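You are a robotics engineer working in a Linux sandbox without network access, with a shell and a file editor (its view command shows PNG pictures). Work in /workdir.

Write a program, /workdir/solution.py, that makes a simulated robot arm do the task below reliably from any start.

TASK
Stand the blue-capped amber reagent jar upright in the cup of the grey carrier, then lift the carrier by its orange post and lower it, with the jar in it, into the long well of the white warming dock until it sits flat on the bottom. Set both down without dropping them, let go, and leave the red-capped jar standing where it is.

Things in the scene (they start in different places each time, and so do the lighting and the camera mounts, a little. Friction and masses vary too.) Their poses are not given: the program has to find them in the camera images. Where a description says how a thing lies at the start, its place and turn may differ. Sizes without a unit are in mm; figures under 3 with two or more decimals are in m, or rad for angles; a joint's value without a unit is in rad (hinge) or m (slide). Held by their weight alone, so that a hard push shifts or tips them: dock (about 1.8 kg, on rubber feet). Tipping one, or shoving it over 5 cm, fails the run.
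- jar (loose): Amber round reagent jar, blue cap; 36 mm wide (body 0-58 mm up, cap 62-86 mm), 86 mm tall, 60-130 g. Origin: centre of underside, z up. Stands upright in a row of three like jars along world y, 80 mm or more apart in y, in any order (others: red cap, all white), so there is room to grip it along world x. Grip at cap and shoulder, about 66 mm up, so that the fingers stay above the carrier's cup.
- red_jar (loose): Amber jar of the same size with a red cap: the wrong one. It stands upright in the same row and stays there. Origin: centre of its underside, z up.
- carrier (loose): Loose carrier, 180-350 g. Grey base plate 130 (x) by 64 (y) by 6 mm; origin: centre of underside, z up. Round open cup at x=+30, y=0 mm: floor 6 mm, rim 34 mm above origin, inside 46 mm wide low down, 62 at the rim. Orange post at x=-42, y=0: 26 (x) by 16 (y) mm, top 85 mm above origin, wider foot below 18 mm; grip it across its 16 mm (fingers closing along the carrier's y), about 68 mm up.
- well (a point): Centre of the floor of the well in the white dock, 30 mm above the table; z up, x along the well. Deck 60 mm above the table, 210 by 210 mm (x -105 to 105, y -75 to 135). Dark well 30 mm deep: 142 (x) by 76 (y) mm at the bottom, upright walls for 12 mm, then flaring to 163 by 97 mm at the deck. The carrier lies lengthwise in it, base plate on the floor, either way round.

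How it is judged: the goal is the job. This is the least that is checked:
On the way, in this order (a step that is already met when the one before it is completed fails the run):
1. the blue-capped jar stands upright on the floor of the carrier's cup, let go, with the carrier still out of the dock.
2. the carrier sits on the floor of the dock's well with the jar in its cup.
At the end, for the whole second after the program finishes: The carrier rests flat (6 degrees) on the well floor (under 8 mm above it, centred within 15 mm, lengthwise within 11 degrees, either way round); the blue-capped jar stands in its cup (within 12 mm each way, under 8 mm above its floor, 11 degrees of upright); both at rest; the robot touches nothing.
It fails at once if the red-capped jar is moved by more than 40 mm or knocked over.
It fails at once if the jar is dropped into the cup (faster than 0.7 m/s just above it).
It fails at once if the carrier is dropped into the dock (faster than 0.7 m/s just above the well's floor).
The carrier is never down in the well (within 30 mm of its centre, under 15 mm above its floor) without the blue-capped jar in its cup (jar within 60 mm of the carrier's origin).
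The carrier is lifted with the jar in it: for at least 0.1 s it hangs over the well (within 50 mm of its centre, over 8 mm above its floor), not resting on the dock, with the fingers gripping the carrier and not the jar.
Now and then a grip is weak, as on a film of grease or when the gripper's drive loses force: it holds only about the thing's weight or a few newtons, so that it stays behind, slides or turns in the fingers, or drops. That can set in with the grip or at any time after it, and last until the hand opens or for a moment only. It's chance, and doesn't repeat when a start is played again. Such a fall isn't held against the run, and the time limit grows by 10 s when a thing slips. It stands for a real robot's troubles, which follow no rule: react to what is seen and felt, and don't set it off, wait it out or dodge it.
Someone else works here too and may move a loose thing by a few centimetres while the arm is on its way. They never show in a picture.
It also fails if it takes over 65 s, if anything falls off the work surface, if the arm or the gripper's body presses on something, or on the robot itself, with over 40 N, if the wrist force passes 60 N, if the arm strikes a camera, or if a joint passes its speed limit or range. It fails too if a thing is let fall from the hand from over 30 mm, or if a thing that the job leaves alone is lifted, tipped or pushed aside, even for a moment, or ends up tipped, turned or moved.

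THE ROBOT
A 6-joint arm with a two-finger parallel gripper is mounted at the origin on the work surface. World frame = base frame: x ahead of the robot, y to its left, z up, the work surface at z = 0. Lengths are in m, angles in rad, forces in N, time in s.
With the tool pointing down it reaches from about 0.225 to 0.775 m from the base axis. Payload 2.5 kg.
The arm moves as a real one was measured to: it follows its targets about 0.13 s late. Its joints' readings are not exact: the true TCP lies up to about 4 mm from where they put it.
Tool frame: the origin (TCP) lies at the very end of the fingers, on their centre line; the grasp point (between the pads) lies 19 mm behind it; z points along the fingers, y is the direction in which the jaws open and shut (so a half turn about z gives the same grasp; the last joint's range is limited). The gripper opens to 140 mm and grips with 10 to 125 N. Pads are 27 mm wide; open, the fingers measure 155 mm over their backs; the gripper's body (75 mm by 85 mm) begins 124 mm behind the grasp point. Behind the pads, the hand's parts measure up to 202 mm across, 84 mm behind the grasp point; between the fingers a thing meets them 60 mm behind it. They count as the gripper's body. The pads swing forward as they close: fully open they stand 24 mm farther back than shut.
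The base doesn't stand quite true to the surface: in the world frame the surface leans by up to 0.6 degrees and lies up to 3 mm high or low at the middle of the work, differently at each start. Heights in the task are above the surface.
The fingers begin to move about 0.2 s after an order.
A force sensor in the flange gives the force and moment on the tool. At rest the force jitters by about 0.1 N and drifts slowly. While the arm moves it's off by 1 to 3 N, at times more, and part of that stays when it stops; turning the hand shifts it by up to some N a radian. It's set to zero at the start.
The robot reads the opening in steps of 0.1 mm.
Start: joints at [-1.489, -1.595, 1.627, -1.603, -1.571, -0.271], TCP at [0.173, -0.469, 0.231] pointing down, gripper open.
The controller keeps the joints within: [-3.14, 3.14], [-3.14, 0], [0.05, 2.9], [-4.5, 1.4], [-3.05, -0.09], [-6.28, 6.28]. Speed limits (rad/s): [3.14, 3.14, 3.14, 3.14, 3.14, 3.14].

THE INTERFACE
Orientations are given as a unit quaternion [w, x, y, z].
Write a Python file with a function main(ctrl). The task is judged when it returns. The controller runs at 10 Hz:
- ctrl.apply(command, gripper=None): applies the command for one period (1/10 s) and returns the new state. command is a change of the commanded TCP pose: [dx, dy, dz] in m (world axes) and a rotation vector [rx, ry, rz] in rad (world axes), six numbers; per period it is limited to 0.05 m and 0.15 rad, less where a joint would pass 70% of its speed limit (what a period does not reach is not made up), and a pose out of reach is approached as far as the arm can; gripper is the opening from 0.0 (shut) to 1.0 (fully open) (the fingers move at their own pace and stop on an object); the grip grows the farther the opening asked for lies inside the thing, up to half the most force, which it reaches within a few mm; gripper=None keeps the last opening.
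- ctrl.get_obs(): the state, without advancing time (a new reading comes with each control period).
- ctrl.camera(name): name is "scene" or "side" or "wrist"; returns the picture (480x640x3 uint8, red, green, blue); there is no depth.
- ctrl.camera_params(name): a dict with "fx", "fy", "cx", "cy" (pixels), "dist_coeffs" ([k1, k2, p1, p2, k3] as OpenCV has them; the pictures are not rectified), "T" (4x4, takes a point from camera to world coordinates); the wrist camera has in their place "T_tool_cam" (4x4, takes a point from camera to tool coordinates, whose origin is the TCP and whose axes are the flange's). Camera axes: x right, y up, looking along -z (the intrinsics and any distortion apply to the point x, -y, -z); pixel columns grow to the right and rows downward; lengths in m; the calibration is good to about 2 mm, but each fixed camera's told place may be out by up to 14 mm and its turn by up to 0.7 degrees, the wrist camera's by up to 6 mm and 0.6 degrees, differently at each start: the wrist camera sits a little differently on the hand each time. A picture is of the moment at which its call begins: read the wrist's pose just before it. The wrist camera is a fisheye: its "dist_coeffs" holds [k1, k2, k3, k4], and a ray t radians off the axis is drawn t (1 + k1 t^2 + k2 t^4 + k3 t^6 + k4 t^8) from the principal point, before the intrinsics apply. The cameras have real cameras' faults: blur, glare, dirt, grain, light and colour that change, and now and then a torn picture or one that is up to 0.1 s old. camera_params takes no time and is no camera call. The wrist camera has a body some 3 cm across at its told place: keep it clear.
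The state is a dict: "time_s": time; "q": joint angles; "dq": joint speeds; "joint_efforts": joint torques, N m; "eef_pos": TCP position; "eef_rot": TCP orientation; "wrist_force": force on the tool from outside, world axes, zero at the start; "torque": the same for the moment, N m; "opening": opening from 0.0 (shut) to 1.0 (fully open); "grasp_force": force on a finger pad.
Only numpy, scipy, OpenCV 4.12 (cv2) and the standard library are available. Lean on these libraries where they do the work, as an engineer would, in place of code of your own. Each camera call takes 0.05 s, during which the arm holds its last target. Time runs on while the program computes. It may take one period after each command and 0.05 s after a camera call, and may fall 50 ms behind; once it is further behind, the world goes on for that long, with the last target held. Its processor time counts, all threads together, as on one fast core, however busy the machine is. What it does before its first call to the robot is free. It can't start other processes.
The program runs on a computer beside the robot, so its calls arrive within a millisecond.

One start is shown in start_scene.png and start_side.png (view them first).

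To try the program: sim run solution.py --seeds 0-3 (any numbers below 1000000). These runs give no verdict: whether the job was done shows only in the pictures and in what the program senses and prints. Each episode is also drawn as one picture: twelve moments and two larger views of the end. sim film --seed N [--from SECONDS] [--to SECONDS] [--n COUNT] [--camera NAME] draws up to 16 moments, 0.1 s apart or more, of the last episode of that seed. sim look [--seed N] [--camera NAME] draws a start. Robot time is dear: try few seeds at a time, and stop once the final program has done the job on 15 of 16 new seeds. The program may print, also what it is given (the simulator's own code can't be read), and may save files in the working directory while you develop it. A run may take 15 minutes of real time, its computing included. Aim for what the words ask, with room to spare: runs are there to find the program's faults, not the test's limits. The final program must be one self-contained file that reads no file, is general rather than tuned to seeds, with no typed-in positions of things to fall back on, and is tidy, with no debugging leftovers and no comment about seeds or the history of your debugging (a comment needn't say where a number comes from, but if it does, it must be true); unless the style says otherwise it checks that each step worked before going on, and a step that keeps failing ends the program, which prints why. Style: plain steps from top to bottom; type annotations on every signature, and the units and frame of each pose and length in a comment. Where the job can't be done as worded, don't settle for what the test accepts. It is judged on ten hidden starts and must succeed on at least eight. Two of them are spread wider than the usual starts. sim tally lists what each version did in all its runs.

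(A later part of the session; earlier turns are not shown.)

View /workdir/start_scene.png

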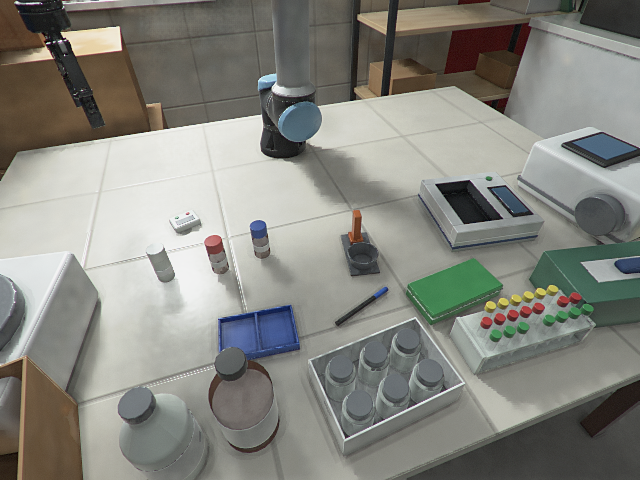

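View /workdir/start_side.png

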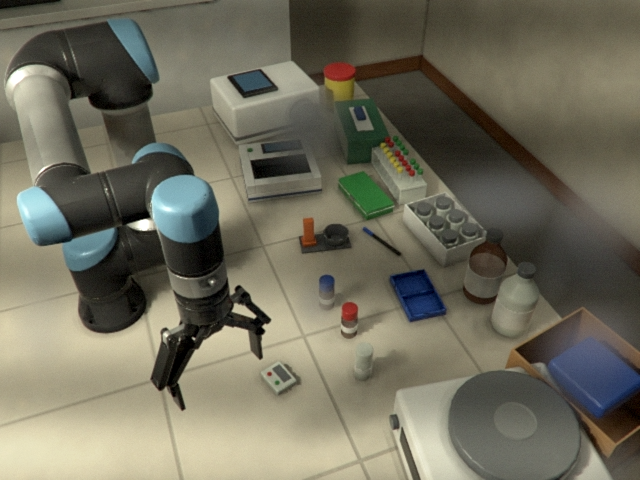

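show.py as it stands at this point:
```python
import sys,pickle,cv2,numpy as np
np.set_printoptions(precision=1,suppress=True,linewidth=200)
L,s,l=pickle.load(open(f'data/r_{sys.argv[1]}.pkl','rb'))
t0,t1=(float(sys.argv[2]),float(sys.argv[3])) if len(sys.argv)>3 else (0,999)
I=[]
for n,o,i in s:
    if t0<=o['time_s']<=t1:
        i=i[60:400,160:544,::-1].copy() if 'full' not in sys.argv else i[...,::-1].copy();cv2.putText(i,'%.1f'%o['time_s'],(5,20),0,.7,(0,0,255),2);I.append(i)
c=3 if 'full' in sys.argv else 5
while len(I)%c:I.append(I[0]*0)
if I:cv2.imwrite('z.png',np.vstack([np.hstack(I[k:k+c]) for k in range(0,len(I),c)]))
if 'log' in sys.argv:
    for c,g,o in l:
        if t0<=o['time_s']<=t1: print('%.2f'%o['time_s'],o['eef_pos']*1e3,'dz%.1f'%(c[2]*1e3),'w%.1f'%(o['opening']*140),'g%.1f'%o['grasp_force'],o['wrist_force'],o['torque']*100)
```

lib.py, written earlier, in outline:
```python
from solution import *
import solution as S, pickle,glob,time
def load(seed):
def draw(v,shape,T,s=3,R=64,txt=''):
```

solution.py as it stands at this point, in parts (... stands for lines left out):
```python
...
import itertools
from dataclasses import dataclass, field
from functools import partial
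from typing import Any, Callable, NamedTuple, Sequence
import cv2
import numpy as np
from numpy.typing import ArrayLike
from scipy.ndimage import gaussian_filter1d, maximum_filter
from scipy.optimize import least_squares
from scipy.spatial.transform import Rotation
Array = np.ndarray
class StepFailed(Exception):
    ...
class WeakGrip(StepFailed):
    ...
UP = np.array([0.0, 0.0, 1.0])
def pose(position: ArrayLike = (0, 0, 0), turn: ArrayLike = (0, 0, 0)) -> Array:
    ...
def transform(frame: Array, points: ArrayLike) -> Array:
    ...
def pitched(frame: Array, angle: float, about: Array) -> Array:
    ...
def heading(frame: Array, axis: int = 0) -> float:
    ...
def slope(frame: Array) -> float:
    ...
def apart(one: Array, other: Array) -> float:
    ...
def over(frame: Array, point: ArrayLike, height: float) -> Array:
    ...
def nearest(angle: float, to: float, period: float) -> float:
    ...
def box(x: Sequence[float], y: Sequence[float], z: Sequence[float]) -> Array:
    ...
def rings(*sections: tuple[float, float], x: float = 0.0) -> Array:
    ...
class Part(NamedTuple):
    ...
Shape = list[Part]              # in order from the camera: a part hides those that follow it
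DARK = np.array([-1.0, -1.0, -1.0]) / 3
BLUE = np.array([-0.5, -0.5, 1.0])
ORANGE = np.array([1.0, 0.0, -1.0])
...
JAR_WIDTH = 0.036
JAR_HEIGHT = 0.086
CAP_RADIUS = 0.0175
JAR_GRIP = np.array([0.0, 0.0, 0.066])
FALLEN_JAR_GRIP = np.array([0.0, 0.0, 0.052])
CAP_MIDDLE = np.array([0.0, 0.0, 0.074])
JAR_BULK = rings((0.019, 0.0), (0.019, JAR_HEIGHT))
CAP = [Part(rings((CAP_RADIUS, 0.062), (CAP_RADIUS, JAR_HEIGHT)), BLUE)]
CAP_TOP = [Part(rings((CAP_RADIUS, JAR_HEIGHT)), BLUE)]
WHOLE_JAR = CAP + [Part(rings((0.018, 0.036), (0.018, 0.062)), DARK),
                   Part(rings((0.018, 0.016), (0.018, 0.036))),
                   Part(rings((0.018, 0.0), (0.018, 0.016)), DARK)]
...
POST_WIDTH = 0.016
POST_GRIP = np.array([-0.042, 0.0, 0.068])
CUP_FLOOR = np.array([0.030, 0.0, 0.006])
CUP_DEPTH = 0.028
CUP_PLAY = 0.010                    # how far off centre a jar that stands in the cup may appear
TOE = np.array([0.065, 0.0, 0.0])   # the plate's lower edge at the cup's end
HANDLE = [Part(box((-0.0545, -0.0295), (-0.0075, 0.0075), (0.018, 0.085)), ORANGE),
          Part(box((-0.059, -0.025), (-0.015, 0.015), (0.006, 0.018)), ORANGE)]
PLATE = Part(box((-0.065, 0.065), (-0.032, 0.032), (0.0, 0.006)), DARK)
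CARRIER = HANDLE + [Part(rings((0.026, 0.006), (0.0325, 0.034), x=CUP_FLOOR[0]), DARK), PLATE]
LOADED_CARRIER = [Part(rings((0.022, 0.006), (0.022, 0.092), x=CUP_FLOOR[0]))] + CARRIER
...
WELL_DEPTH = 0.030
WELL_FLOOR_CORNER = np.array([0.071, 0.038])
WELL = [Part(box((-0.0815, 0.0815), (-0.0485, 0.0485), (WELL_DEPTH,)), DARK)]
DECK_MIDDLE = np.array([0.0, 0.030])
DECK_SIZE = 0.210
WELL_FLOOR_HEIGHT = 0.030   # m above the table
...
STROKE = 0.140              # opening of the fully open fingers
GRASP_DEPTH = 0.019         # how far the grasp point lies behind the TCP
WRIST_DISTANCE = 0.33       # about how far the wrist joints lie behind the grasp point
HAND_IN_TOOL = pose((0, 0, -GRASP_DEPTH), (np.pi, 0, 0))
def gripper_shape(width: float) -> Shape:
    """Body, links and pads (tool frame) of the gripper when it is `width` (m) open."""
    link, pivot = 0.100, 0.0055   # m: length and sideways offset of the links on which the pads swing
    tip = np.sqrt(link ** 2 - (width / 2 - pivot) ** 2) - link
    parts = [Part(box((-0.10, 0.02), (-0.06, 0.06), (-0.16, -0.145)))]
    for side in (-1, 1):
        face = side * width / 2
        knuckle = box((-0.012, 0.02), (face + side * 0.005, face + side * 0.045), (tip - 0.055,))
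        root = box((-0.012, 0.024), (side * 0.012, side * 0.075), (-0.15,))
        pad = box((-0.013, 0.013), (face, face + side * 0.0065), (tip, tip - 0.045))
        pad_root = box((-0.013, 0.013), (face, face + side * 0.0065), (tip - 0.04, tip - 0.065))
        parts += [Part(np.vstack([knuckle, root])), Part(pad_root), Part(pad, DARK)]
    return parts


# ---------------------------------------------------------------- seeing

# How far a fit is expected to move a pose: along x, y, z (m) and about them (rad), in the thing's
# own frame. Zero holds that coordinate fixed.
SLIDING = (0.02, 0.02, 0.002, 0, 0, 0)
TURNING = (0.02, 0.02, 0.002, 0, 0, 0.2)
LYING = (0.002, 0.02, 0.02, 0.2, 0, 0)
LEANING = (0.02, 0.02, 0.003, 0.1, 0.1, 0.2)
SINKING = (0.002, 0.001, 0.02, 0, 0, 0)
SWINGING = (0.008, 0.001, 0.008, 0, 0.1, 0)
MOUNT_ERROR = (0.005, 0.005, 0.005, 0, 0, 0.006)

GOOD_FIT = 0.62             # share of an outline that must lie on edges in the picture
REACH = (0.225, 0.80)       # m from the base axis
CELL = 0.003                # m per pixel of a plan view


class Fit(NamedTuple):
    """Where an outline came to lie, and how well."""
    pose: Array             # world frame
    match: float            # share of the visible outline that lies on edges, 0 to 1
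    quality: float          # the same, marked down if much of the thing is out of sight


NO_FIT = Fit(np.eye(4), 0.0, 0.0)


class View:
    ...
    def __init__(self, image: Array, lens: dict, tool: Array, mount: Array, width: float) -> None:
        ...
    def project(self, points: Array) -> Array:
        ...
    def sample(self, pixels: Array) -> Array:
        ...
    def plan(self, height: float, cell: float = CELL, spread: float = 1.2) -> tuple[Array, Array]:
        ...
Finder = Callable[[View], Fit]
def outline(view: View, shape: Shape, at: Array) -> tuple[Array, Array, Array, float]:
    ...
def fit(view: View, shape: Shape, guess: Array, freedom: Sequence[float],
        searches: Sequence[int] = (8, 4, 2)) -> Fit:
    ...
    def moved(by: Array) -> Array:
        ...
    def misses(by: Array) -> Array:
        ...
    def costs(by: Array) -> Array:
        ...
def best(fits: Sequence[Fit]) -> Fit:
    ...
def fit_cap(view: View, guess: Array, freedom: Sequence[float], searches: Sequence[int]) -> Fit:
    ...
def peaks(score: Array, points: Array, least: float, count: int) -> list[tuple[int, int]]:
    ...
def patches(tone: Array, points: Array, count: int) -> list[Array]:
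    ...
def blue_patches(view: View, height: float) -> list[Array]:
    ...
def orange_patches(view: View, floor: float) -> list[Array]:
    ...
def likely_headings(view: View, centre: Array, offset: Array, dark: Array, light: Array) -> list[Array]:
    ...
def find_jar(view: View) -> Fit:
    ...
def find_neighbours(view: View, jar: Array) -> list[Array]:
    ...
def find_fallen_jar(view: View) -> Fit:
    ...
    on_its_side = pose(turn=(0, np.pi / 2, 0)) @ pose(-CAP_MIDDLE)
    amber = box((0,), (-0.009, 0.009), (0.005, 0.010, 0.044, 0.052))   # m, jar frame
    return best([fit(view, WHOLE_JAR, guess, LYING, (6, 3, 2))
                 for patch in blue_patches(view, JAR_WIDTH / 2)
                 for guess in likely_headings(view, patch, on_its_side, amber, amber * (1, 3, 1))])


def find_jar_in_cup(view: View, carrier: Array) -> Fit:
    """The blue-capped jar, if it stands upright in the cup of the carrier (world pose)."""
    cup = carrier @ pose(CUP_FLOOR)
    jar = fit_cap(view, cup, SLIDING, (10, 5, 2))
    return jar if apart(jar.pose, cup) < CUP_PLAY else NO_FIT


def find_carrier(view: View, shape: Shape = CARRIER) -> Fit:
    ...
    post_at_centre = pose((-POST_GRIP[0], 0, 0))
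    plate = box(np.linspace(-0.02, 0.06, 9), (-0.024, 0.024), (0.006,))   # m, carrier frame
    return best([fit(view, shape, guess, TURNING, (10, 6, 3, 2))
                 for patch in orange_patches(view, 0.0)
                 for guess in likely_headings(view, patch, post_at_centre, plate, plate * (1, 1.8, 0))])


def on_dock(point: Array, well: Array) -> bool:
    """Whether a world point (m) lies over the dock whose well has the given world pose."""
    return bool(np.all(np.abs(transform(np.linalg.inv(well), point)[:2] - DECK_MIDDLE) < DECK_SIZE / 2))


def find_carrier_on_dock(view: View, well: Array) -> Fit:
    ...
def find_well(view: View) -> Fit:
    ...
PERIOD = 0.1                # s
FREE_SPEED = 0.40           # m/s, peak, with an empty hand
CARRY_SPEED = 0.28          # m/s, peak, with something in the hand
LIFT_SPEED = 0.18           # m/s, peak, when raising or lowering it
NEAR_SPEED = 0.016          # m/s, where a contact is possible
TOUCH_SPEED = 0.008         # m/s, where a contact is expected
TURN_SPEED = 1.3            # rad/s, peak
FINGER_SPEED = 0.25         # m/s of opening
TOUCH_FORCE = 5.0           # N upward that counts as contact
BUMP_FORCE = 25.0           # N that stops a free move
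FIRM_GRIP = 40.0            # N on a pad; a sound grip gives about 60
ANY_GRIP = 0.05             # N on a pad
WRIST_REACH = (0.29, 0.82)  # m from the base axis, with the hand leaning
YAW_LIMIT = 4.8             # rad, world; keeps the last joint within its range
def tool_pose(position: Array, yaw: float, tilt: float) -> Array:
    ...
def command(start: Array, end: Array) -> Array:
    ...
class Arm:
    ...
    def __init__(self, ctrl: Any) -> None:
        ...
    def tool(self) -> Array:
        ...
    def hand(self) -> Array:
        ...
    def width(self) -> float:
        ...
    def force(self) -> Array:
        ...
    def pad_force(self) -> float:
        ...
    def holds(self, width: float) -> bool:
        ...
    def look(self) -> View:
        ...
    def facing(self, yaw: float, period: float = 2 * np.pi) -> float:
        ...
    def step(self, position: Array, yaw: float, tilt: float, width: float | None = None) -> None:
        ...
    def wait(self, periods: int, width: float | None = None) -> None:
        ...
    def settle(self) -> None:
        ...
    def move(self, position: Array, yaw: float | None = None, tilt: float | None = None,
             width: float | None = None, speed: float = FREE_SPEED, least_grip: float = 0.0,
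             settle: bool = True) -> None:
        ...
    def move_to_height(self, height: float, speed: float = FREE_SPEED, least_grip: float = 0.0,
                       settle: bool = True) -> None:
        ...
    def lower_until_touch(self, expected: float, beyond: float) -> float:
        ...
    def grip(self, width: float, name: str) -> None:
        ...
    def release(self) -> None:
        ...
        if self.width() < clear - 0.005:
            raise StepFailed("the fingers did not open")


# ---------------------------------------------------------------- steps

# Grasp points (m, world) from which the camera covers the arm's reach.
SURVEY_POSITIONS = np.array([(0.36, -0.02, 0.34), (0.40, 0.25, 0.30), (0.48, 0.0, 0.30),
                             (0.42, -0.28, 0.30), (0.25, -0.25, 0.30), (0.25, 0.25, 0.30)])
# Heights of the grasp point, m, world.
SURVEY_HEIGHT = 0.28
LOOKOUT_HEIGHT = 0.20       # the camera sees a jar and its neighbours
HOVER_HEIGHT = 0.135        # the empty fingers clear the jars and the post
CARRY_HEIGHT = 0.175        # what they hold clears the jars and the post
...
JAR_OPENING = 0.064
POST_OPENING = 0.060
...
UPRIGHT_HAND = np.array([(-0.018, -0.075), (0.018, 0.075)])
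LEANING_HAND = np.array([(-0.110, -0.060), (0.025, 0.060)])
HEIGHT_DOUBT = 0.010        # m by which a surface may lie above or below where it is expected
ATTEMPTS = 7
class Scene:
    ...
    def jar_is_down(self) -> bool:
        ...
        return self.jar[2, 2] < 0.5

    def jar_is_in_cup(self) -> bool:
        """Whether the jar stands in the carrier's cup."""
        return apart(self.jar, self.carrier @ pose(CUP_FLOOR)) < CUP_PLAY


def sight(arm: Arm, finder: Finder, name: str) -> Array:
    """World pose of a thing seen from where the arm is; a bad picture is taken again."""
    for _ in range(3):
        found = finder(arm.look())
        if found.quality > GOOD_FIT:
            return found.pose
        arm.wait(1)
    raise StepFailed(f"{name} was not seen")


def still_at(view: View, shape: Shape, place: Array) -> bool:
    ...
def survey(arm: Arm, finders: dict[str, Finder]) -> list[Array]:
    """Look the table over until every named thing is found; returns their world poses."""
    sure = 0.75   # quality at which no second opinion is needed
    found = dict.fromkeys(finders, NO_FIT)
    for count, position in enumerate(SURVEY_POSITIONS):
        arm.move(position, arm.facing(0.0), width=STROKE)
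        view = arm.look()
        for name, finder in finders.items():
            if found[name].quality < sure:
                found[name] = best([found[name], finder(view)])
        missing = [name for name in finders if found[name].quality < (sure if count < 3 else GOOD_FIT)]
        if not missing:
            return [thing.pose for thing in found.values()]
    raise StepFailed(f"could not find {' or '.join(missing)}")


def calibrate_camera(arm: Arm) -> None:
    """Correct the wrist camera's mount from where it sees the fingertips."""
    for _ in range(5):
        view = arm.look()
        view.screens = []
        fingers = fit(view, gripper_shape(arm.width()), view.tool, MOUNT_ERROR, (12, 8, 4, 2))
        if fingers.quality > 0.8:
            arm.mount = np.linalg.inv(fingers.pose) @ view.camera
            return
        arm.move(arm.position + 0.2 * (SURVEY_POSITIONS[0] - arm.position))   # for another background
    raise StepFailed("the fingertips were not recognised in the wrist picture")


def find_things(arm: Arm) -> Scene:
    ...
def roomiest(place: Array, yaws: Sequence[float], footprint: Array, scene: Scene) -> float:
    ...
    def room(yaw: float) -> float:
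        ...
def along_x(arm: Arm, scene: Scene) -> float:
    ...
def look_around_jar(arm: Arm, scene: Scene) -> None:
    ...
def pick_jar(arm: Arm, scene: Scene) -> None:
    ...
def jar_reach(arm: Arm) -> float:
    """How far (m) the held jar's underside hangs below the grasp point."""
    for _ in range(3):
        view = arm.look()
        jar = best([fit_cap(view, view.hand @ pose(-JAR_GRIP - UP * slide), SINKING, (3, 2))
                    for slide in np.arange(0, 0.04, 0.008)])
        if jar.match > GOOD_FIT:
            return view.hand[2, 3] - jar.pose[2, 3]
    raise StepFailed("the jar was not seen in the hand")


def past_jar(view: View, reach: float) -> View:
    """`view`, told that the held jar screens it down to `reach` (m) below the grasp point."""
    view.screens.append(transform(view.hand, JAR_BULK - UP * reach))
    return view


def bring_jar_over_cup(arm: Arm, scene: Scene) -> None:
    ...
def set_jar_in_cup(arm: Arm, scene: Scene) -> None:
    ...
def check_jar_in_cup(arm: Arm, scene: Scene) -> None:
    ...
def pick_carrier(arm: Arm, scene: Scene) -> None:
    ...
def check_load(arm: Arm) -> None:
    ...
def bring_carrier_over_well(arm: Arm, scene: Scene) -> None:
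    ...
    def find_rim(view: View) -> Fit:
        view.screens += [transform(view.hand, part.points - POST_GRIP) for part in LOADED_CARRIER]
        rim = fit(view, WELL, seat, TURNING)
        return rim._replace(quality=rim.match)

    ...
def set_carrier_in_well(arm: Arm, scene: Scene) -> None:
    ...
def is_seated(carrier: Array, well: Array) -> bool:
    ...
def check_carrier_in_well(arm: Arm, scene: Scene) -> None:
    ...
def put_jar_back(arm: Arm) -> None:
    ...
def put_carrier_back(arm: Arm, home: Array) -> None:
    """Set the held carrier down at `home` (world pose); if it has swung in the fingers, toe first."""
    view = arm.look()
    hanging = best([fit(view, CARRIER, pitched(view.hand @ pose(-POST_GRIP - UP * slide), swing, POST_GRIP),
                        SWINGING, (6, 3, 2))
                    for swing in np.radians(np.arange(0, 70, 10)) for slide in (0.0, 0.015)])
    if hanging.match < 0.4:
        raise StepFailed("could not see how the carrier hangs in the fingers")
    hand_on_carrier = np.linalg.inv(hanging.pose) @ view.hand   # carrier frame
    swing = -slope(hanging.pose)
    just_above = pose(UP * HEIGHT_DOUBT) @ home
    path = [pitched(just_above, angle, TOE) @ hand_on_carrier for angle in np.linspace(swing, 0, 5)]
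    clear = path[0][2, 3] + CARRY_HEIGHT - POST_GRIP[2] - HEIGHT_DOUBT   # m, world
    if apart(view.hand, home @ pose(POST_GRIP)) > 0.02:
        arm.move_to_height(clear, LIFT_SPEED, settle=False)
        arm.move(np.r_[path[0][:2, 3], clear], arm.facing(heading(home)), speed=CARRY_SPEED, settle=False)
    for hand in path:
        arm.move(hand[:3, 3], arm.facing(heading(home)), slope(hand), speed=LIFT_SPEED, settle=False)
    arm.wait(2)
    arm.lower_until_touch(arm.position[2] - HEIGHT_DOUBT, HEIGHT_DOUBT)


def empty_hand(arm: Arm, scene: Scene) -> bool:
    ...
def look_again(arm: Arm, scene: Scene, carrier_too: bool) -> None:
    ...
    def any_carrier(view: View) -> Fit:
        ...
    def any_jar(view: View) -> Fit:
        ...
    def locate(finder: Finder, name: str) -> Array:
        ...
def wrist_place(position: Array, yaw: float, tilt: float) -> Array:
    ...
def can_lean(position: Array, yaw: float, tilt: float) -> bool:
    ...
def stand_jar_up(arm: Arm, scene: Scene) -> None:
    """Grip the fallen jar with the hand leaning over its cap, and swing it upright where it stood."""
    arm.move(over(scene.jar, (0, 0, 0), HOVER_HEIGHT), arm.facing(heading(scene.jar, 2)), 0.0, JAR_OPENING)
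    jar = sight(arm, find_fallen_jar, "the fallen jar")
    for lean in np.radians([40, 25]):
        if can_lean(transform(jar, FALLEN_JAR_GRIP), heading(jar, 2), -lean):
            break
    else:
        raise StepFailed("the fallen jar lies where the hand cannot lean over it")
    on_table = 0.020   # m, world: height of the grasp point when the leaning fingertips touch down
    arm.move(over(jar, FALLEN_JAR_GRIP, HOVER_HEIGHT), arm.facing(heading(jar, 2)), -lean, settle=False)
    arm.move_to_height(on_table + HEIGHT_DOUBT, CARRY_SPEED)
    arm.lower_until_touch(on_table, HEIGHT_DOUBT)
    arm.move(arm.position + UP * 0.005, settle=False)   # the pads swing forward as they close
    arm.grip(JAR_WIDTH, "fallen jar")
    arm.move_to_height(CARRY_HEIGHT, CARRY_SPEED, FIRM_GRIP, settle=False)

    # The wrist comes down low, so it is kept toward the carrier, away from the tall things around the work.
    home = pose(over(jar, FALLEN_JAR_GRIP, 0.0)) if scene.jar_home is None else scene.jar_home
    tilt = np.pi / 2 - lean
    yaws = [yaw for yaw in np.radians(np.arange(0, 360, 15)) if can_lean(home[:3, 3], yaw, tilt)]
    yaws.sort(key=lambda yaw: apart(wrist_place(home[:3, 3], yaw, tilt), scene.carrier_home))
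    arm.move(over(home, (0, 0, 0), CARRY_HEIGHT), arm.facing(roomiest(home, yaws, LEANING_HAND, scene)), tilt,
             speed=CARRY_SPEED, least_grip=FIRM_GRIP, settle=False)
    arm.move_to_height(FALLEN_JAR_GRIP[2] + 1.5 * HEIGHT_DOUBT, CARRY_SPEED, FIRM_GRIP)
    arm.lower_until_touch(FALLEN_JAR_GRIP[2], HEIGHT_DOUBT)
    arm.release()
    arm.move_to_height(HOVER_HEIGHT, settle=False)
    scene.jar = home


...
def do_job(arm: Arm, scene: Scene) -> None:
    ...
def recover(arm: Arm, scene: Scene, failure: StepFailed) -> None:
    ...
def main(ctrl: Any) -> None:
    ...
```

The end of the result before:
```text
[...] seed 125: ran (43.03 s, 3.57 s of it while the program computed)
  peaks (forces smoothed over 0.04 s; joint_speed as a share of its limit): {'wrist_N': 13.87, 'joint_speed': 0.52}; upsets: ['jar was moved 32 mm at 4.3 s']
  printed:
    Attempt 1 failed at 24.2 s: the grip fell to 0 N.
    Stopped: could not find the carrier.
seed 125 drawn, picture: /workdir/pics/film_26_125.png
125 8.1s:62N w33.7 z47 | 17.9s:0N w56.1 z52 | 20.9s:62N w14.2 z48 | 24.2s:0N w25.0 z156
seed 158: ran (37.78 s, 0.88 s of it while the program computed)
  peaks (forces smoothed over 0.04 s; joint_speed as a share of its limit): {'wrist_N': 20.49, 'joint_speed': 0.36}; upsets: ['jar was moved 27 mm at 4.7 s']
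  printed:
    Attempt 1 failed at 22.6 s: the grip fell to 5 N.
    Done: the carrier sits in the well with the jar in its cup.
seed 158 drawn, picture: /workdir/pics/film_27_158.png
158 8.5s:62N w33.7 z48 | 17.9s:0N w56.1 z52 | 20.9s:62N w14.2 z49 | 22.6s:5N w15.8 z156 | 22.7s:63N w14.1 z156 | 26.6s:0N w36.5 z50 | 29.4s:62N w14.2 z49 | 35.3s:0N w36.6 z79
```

```bash
cd /workdir; python3 show.py 125 24 40 full; cp z.png z2.png; python3 show.py 139 21 59
```

View /workdir/z2.png

View /workdir/z.png

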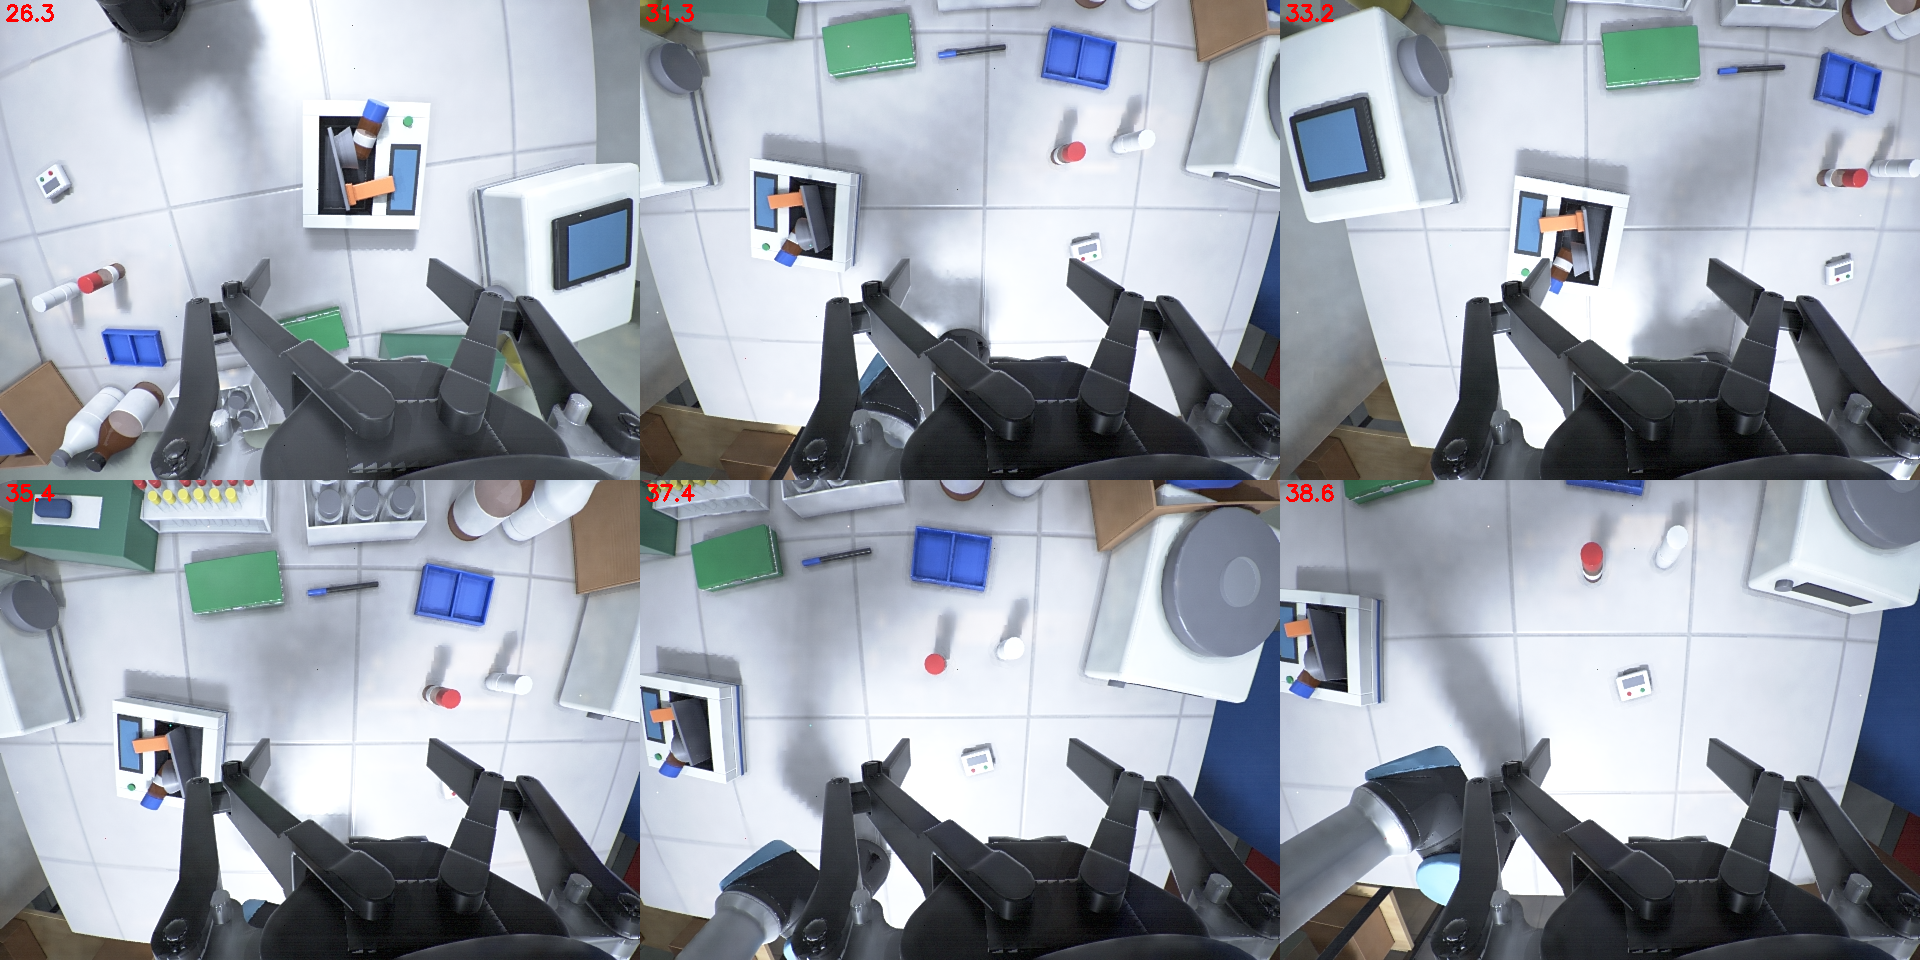

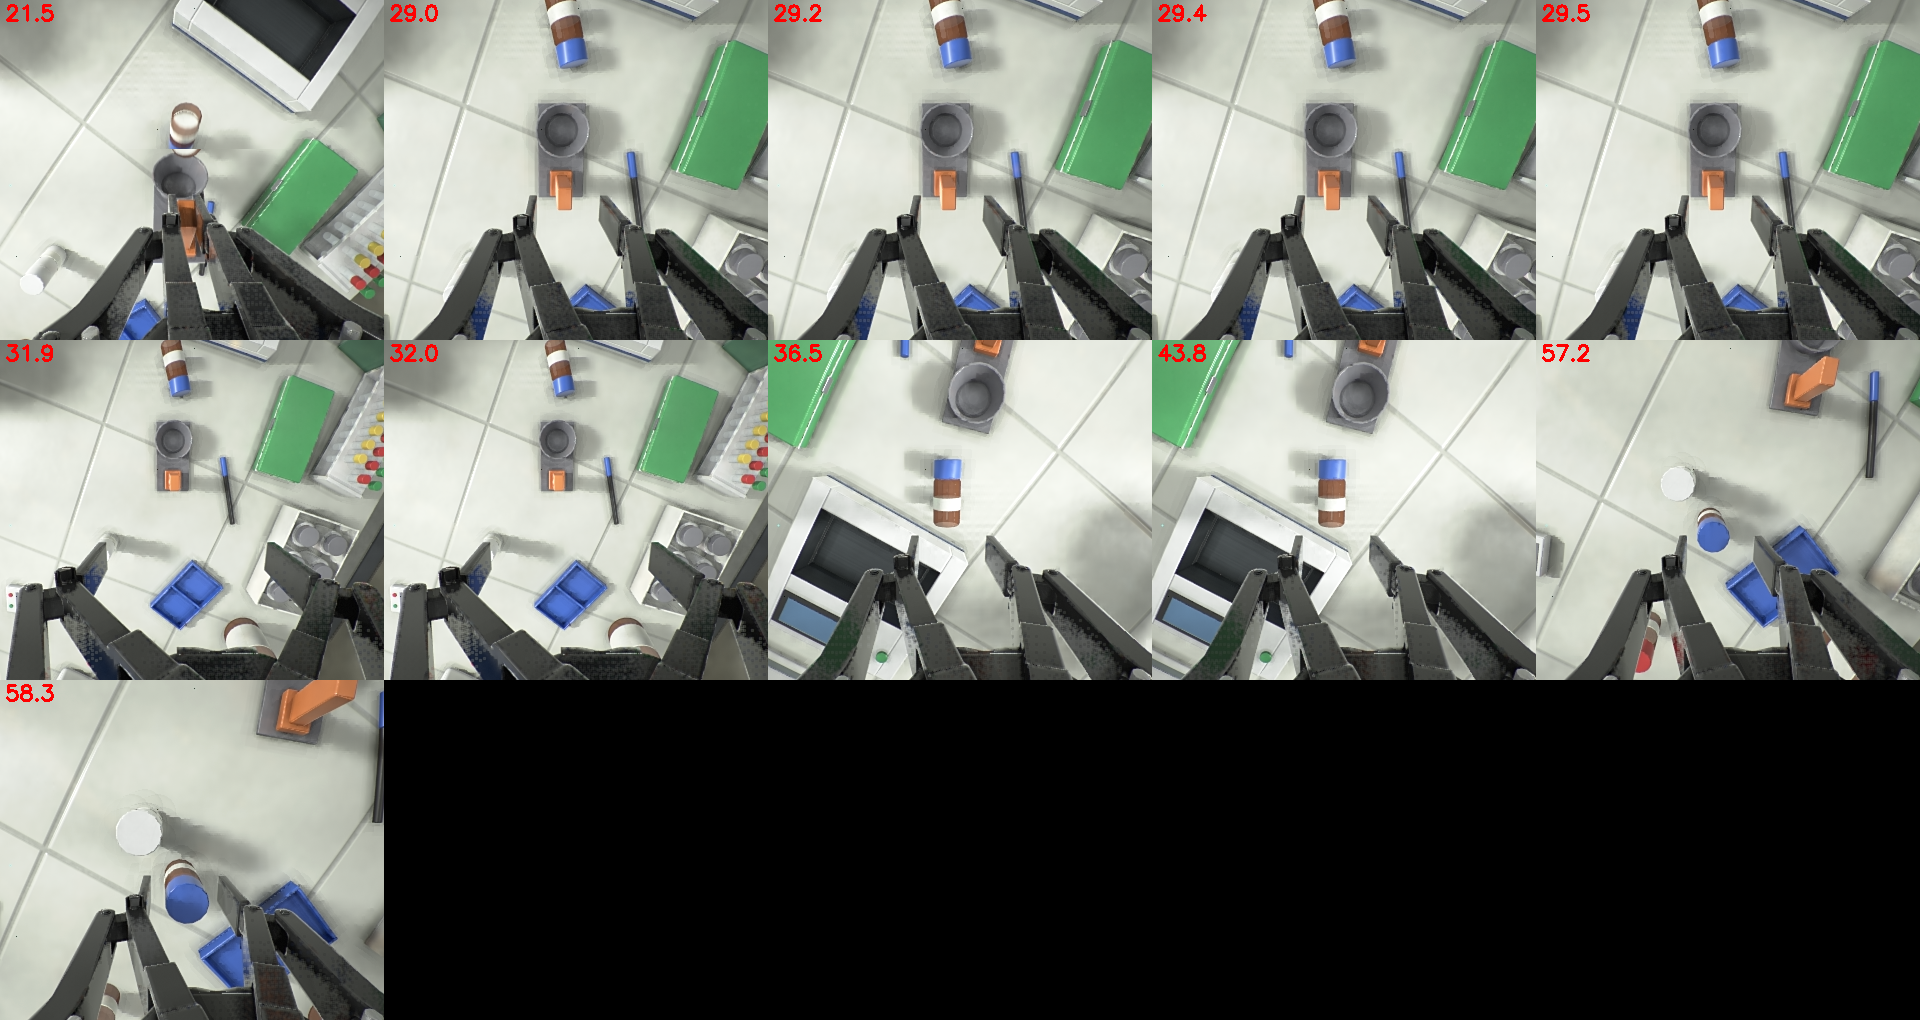

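```bash
cd /workdir; python3 - <<'E'
s=open('solution.py').read()
def R(a,b):
    global s
    assert s.count(a)==1,(s.count(a),a)
    s=s.replace(a,b)
R('''    arm.move(over(home, (0, 0, 0), CARRY_HEIGHT), arm.facing(roomiest(home, yaws, LEANING_HAND, scene)), tilt,
             speed''','''    yaw = arm.facing(roomiest(home, yaws, LEANING_HAND, scene))
    off_axis = on_table + pad_swing - JAR_WIDTH / 2   # m from the jar's axis to the grasp point
    arm.move(over(pose(home[:3, 3], UP * yaw), (-off_axis, 0, 0), CARRY_HEIGHT), yaw, tilt,
             speed''')
R('''    on_table = 0.020   # m, world: height of the grasp point when the leaning fingertips touch down
''','''    on_table = 0.022    # m, world: height of the grasp point when the leaning fingertips touch down
    pad_swing = 0.005   # m of room that the pads need below them as they close
''')
R("arm.move(arm.position + UP * 0.005, settle=False)   # the pads swing forward as they close","arm.move(arm.position + UP * pad_swing, settle=False)")
R("(0.40, 0.25, 0.30)","(0.37, 0.25, 0.30)")
R('''def sight(arm: Arm, finder: Finder, name: str) -> Array:''','''def sight(arm: Arm, finder: Finder, name: str, least: float = GOOD_FIT) -> Array:''')
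R('''        if found.quality > GOOD_FIT:
            return found.pose
        arm.wait(1)''','''        if found.quality > least:
            return found.pose
        arm.wait(1)''')
R('''    view = arm.look()
    hanging = best([fit(view, CARRIER, pitched(view.hand @ pose(-POST_GRIP - UP * slide), swing, POST_GRIP),
                        SWINGING, (6, 3, 2))
                    for swing in np.radians(np.arange(0, 70, 10)) for slide in (0.0, 0.015)])
    if hanging.match < 0.4:
        raise StepFailed("could not see how the carrier hangs in the fingers")
    hand_on_carrier = np.linalg.inv(hanging.pose) @ view.hand   # carrier frame
    swing = -slope(hanging.pose)
''','''    hanging = sight(arm, find_held_carrier, "the carrier in the hand", least=0.4)
    hand_on_carrier = np.linalg.inv(hanging) @ arm.hand()   # carrier frame
    swing = -slope(hanging)
''')
R("if apart(view.hand, home @ pose(POST_GRIP))","if apart(arm.hand(), home @ pose(POST_GRIP))")
R('''def on_dock(''','''def find_held_carrier(view: View) -> Fit:
    """The carrier in the fingers, even if it has swung or slid there; judged by what they leave visible."""
    guesses = [pitched(view.hand @ pose(-POST_GRIP - UP * slide), swing, POST_GRIP + UP * slide)
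               for swing in np.radians(np.arange(0, 70, 10)) for slide in (0.0, 0.015)]
    return best([fit(view, CARRIER, guess, SWINGING, (6, 3, 2)).as_seen() for guess in guesses])


def on_dock(''')
R('''out of sight

''','''out of sight

    def as_seen(self) -> "Fit":
        """The fit without that mark-down, for a thing known to be partly hidden."""
        return self._replace(quality=self.match)

''')
R('''        rim = fit(view, WELL, seat, TURNING)
        return rim._replace(quality=rim.match)
''','''        return fit(view, WELL, seat, TURNING).as_seen()
''')
a=s.index("    for _ in range(3):\n        view = arm.look()\n        jar = best([fit_cap");b=s.index("def past_jar")
s=s[:a]+'''    return -(np.linalg.inv(arm.hand()) @ sight(arm, find_held_jar, "the jar in the hand"))[2, 3]


'''+s[b:]
R('''def find_jar_in_cup(''','''def find_held_jar(view: View) -> Fit:
    """The blue-capped jar upright in the fingers, even if it has slid down between them."""
    return best([fit_cap(view, view.hand @ pose(-JAR_GRIP - UP * slide), SINKING, (3, 2)).as_seen()
                 for slide in np.arange(0, 0.04, 0.008)])


def find_jar_in_cup(''')
open('solution.py','w').write(s)
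E
python3 - <<'E'
from lib import *
V=load(5)
for k in (5,6): f=find_held_jar(V[k]);print('reach',(V[k].hand-f.pose)[2,3],f.quality)
for s,t in ((139,21.5),(158,22.9)):
    v=min(load(s),key=lambda v:abs(v.t-t));f=find_held_carrier(v);print(s,v.t,np.degrees(slope(f.pose)),f.quality,(np.linalg.inv(f.pose)@v.hand)[:3,3]*1e3)
for s in range(1,12):
    if s!=5:
        V=load(s);print([(round(np.degrees(slope(f.pose))),round(f.quality,2),round((np.linalg.inv(f.pose)@v.hand)[2,3]*1e3)) for v in V[-5:-3] for f in [find_held_carrier(v)]],end=' ')
E
echo; . f.sh; f 125 "(.016,45,.025,3)"; f 146 "(.016,8,.025,3)";  f 177 "(.036,14,.045,3)"
```

```text
reach 0.06859965711653974 1.0
reach 0.07973584573598629 1.0
139 21.4833 -44.288751029370644 0.8 [-39.6   0.9  76.5]
158 22.9083 -2.745074156192311 0.7272727272727273 [-43.9   0.3  65. ]
[(-1, 0.88, 68), (1, 0.35, 78)] [(1, 0.92, 69), (-2, 0.38, 62)] [(0, 0.72, 70), (-3, 0.45, 59)] [(0, 0.91, 67), (-6, 0.69, 40)] [(-1, 0.86, 67), (-4, 0.52, 50)] [(-1, 0.94, 68), (-3, 0.35, 62)] [(0, 0.68, 76), (-3, 0.41, 61)] [(0, 0.76, 70), (-10, 0.41, 53)] [(-1, 0.74, 66), (1, 0.33, 83)] [(-3, 0.78, 68), (-6, 0.37, 51)] 
seed 125: ran (43.37 s, 2.82 s of it while the program computed)
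  peaks (forces smoothed over 0.04 s; joint_speed as a share of its limit): {'wrist_N': 28.21, 'joint_speed': 0.52}; upsets: ['jar was moved 32 mm at 4.3 s']
  printed:
    Attempt 1 failed at 25.3 s: the grip fell to 0 N.
    Stopped: could not find the carrier.
seed 125 drawn, picture: /workdir/pics/film_28_125.png
125 8.1s:62N w33.7 z47 | 17.5s:0N w56.1 z52 | 20.5s:62N w14.2 z48 | 25.3s:0N w23.4 z118 | 25.9s:10N w22.3 z118 | 26.2s:4N w60.0 z120 | 26.3s:0N w60.0 z124
seed 146: stopped at 65.00 s: out of time (65.0 s, 7.63 s of it while the program computed)
  peaks (forces smoothed over 0.04 s; joint_speed as a share of its limit): {'wrist_N': 19.65, 'joint_speed': 0.56}
  printed:
    Attempt 1 failed at 21.6 s: the grip fell to 0 N.
    Attempt 2 failed at 32.9 s: the fallen jar was not seen.
    Attempt 3 failed at 45.0 s: the fallen jar was not seen.
    Attempt 4 failed at 57.2 s: the fallen jar was not seen.
seed 146 drawn, picture: /workdir/pics/film_29_146.png
146 8.3s:62N w33.9 z46 | 17.2s:0N w56.2 z51 | 20.5s:63N w14.2 z48 | 21.6s:0N w25.0 z150
seed 177: ran (5.75 s)
  peaks (forces smoothed over 0.04 s; joint_speed as a share of its limit): {'wrist_N': 1.71, 'joint_speed': 0.15}
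  printed:
    Stopped: the fingertips were not recognised in the wrist picture.
seed 177 drawn, picture: /workdir/pics/film_30_177.png
177
```

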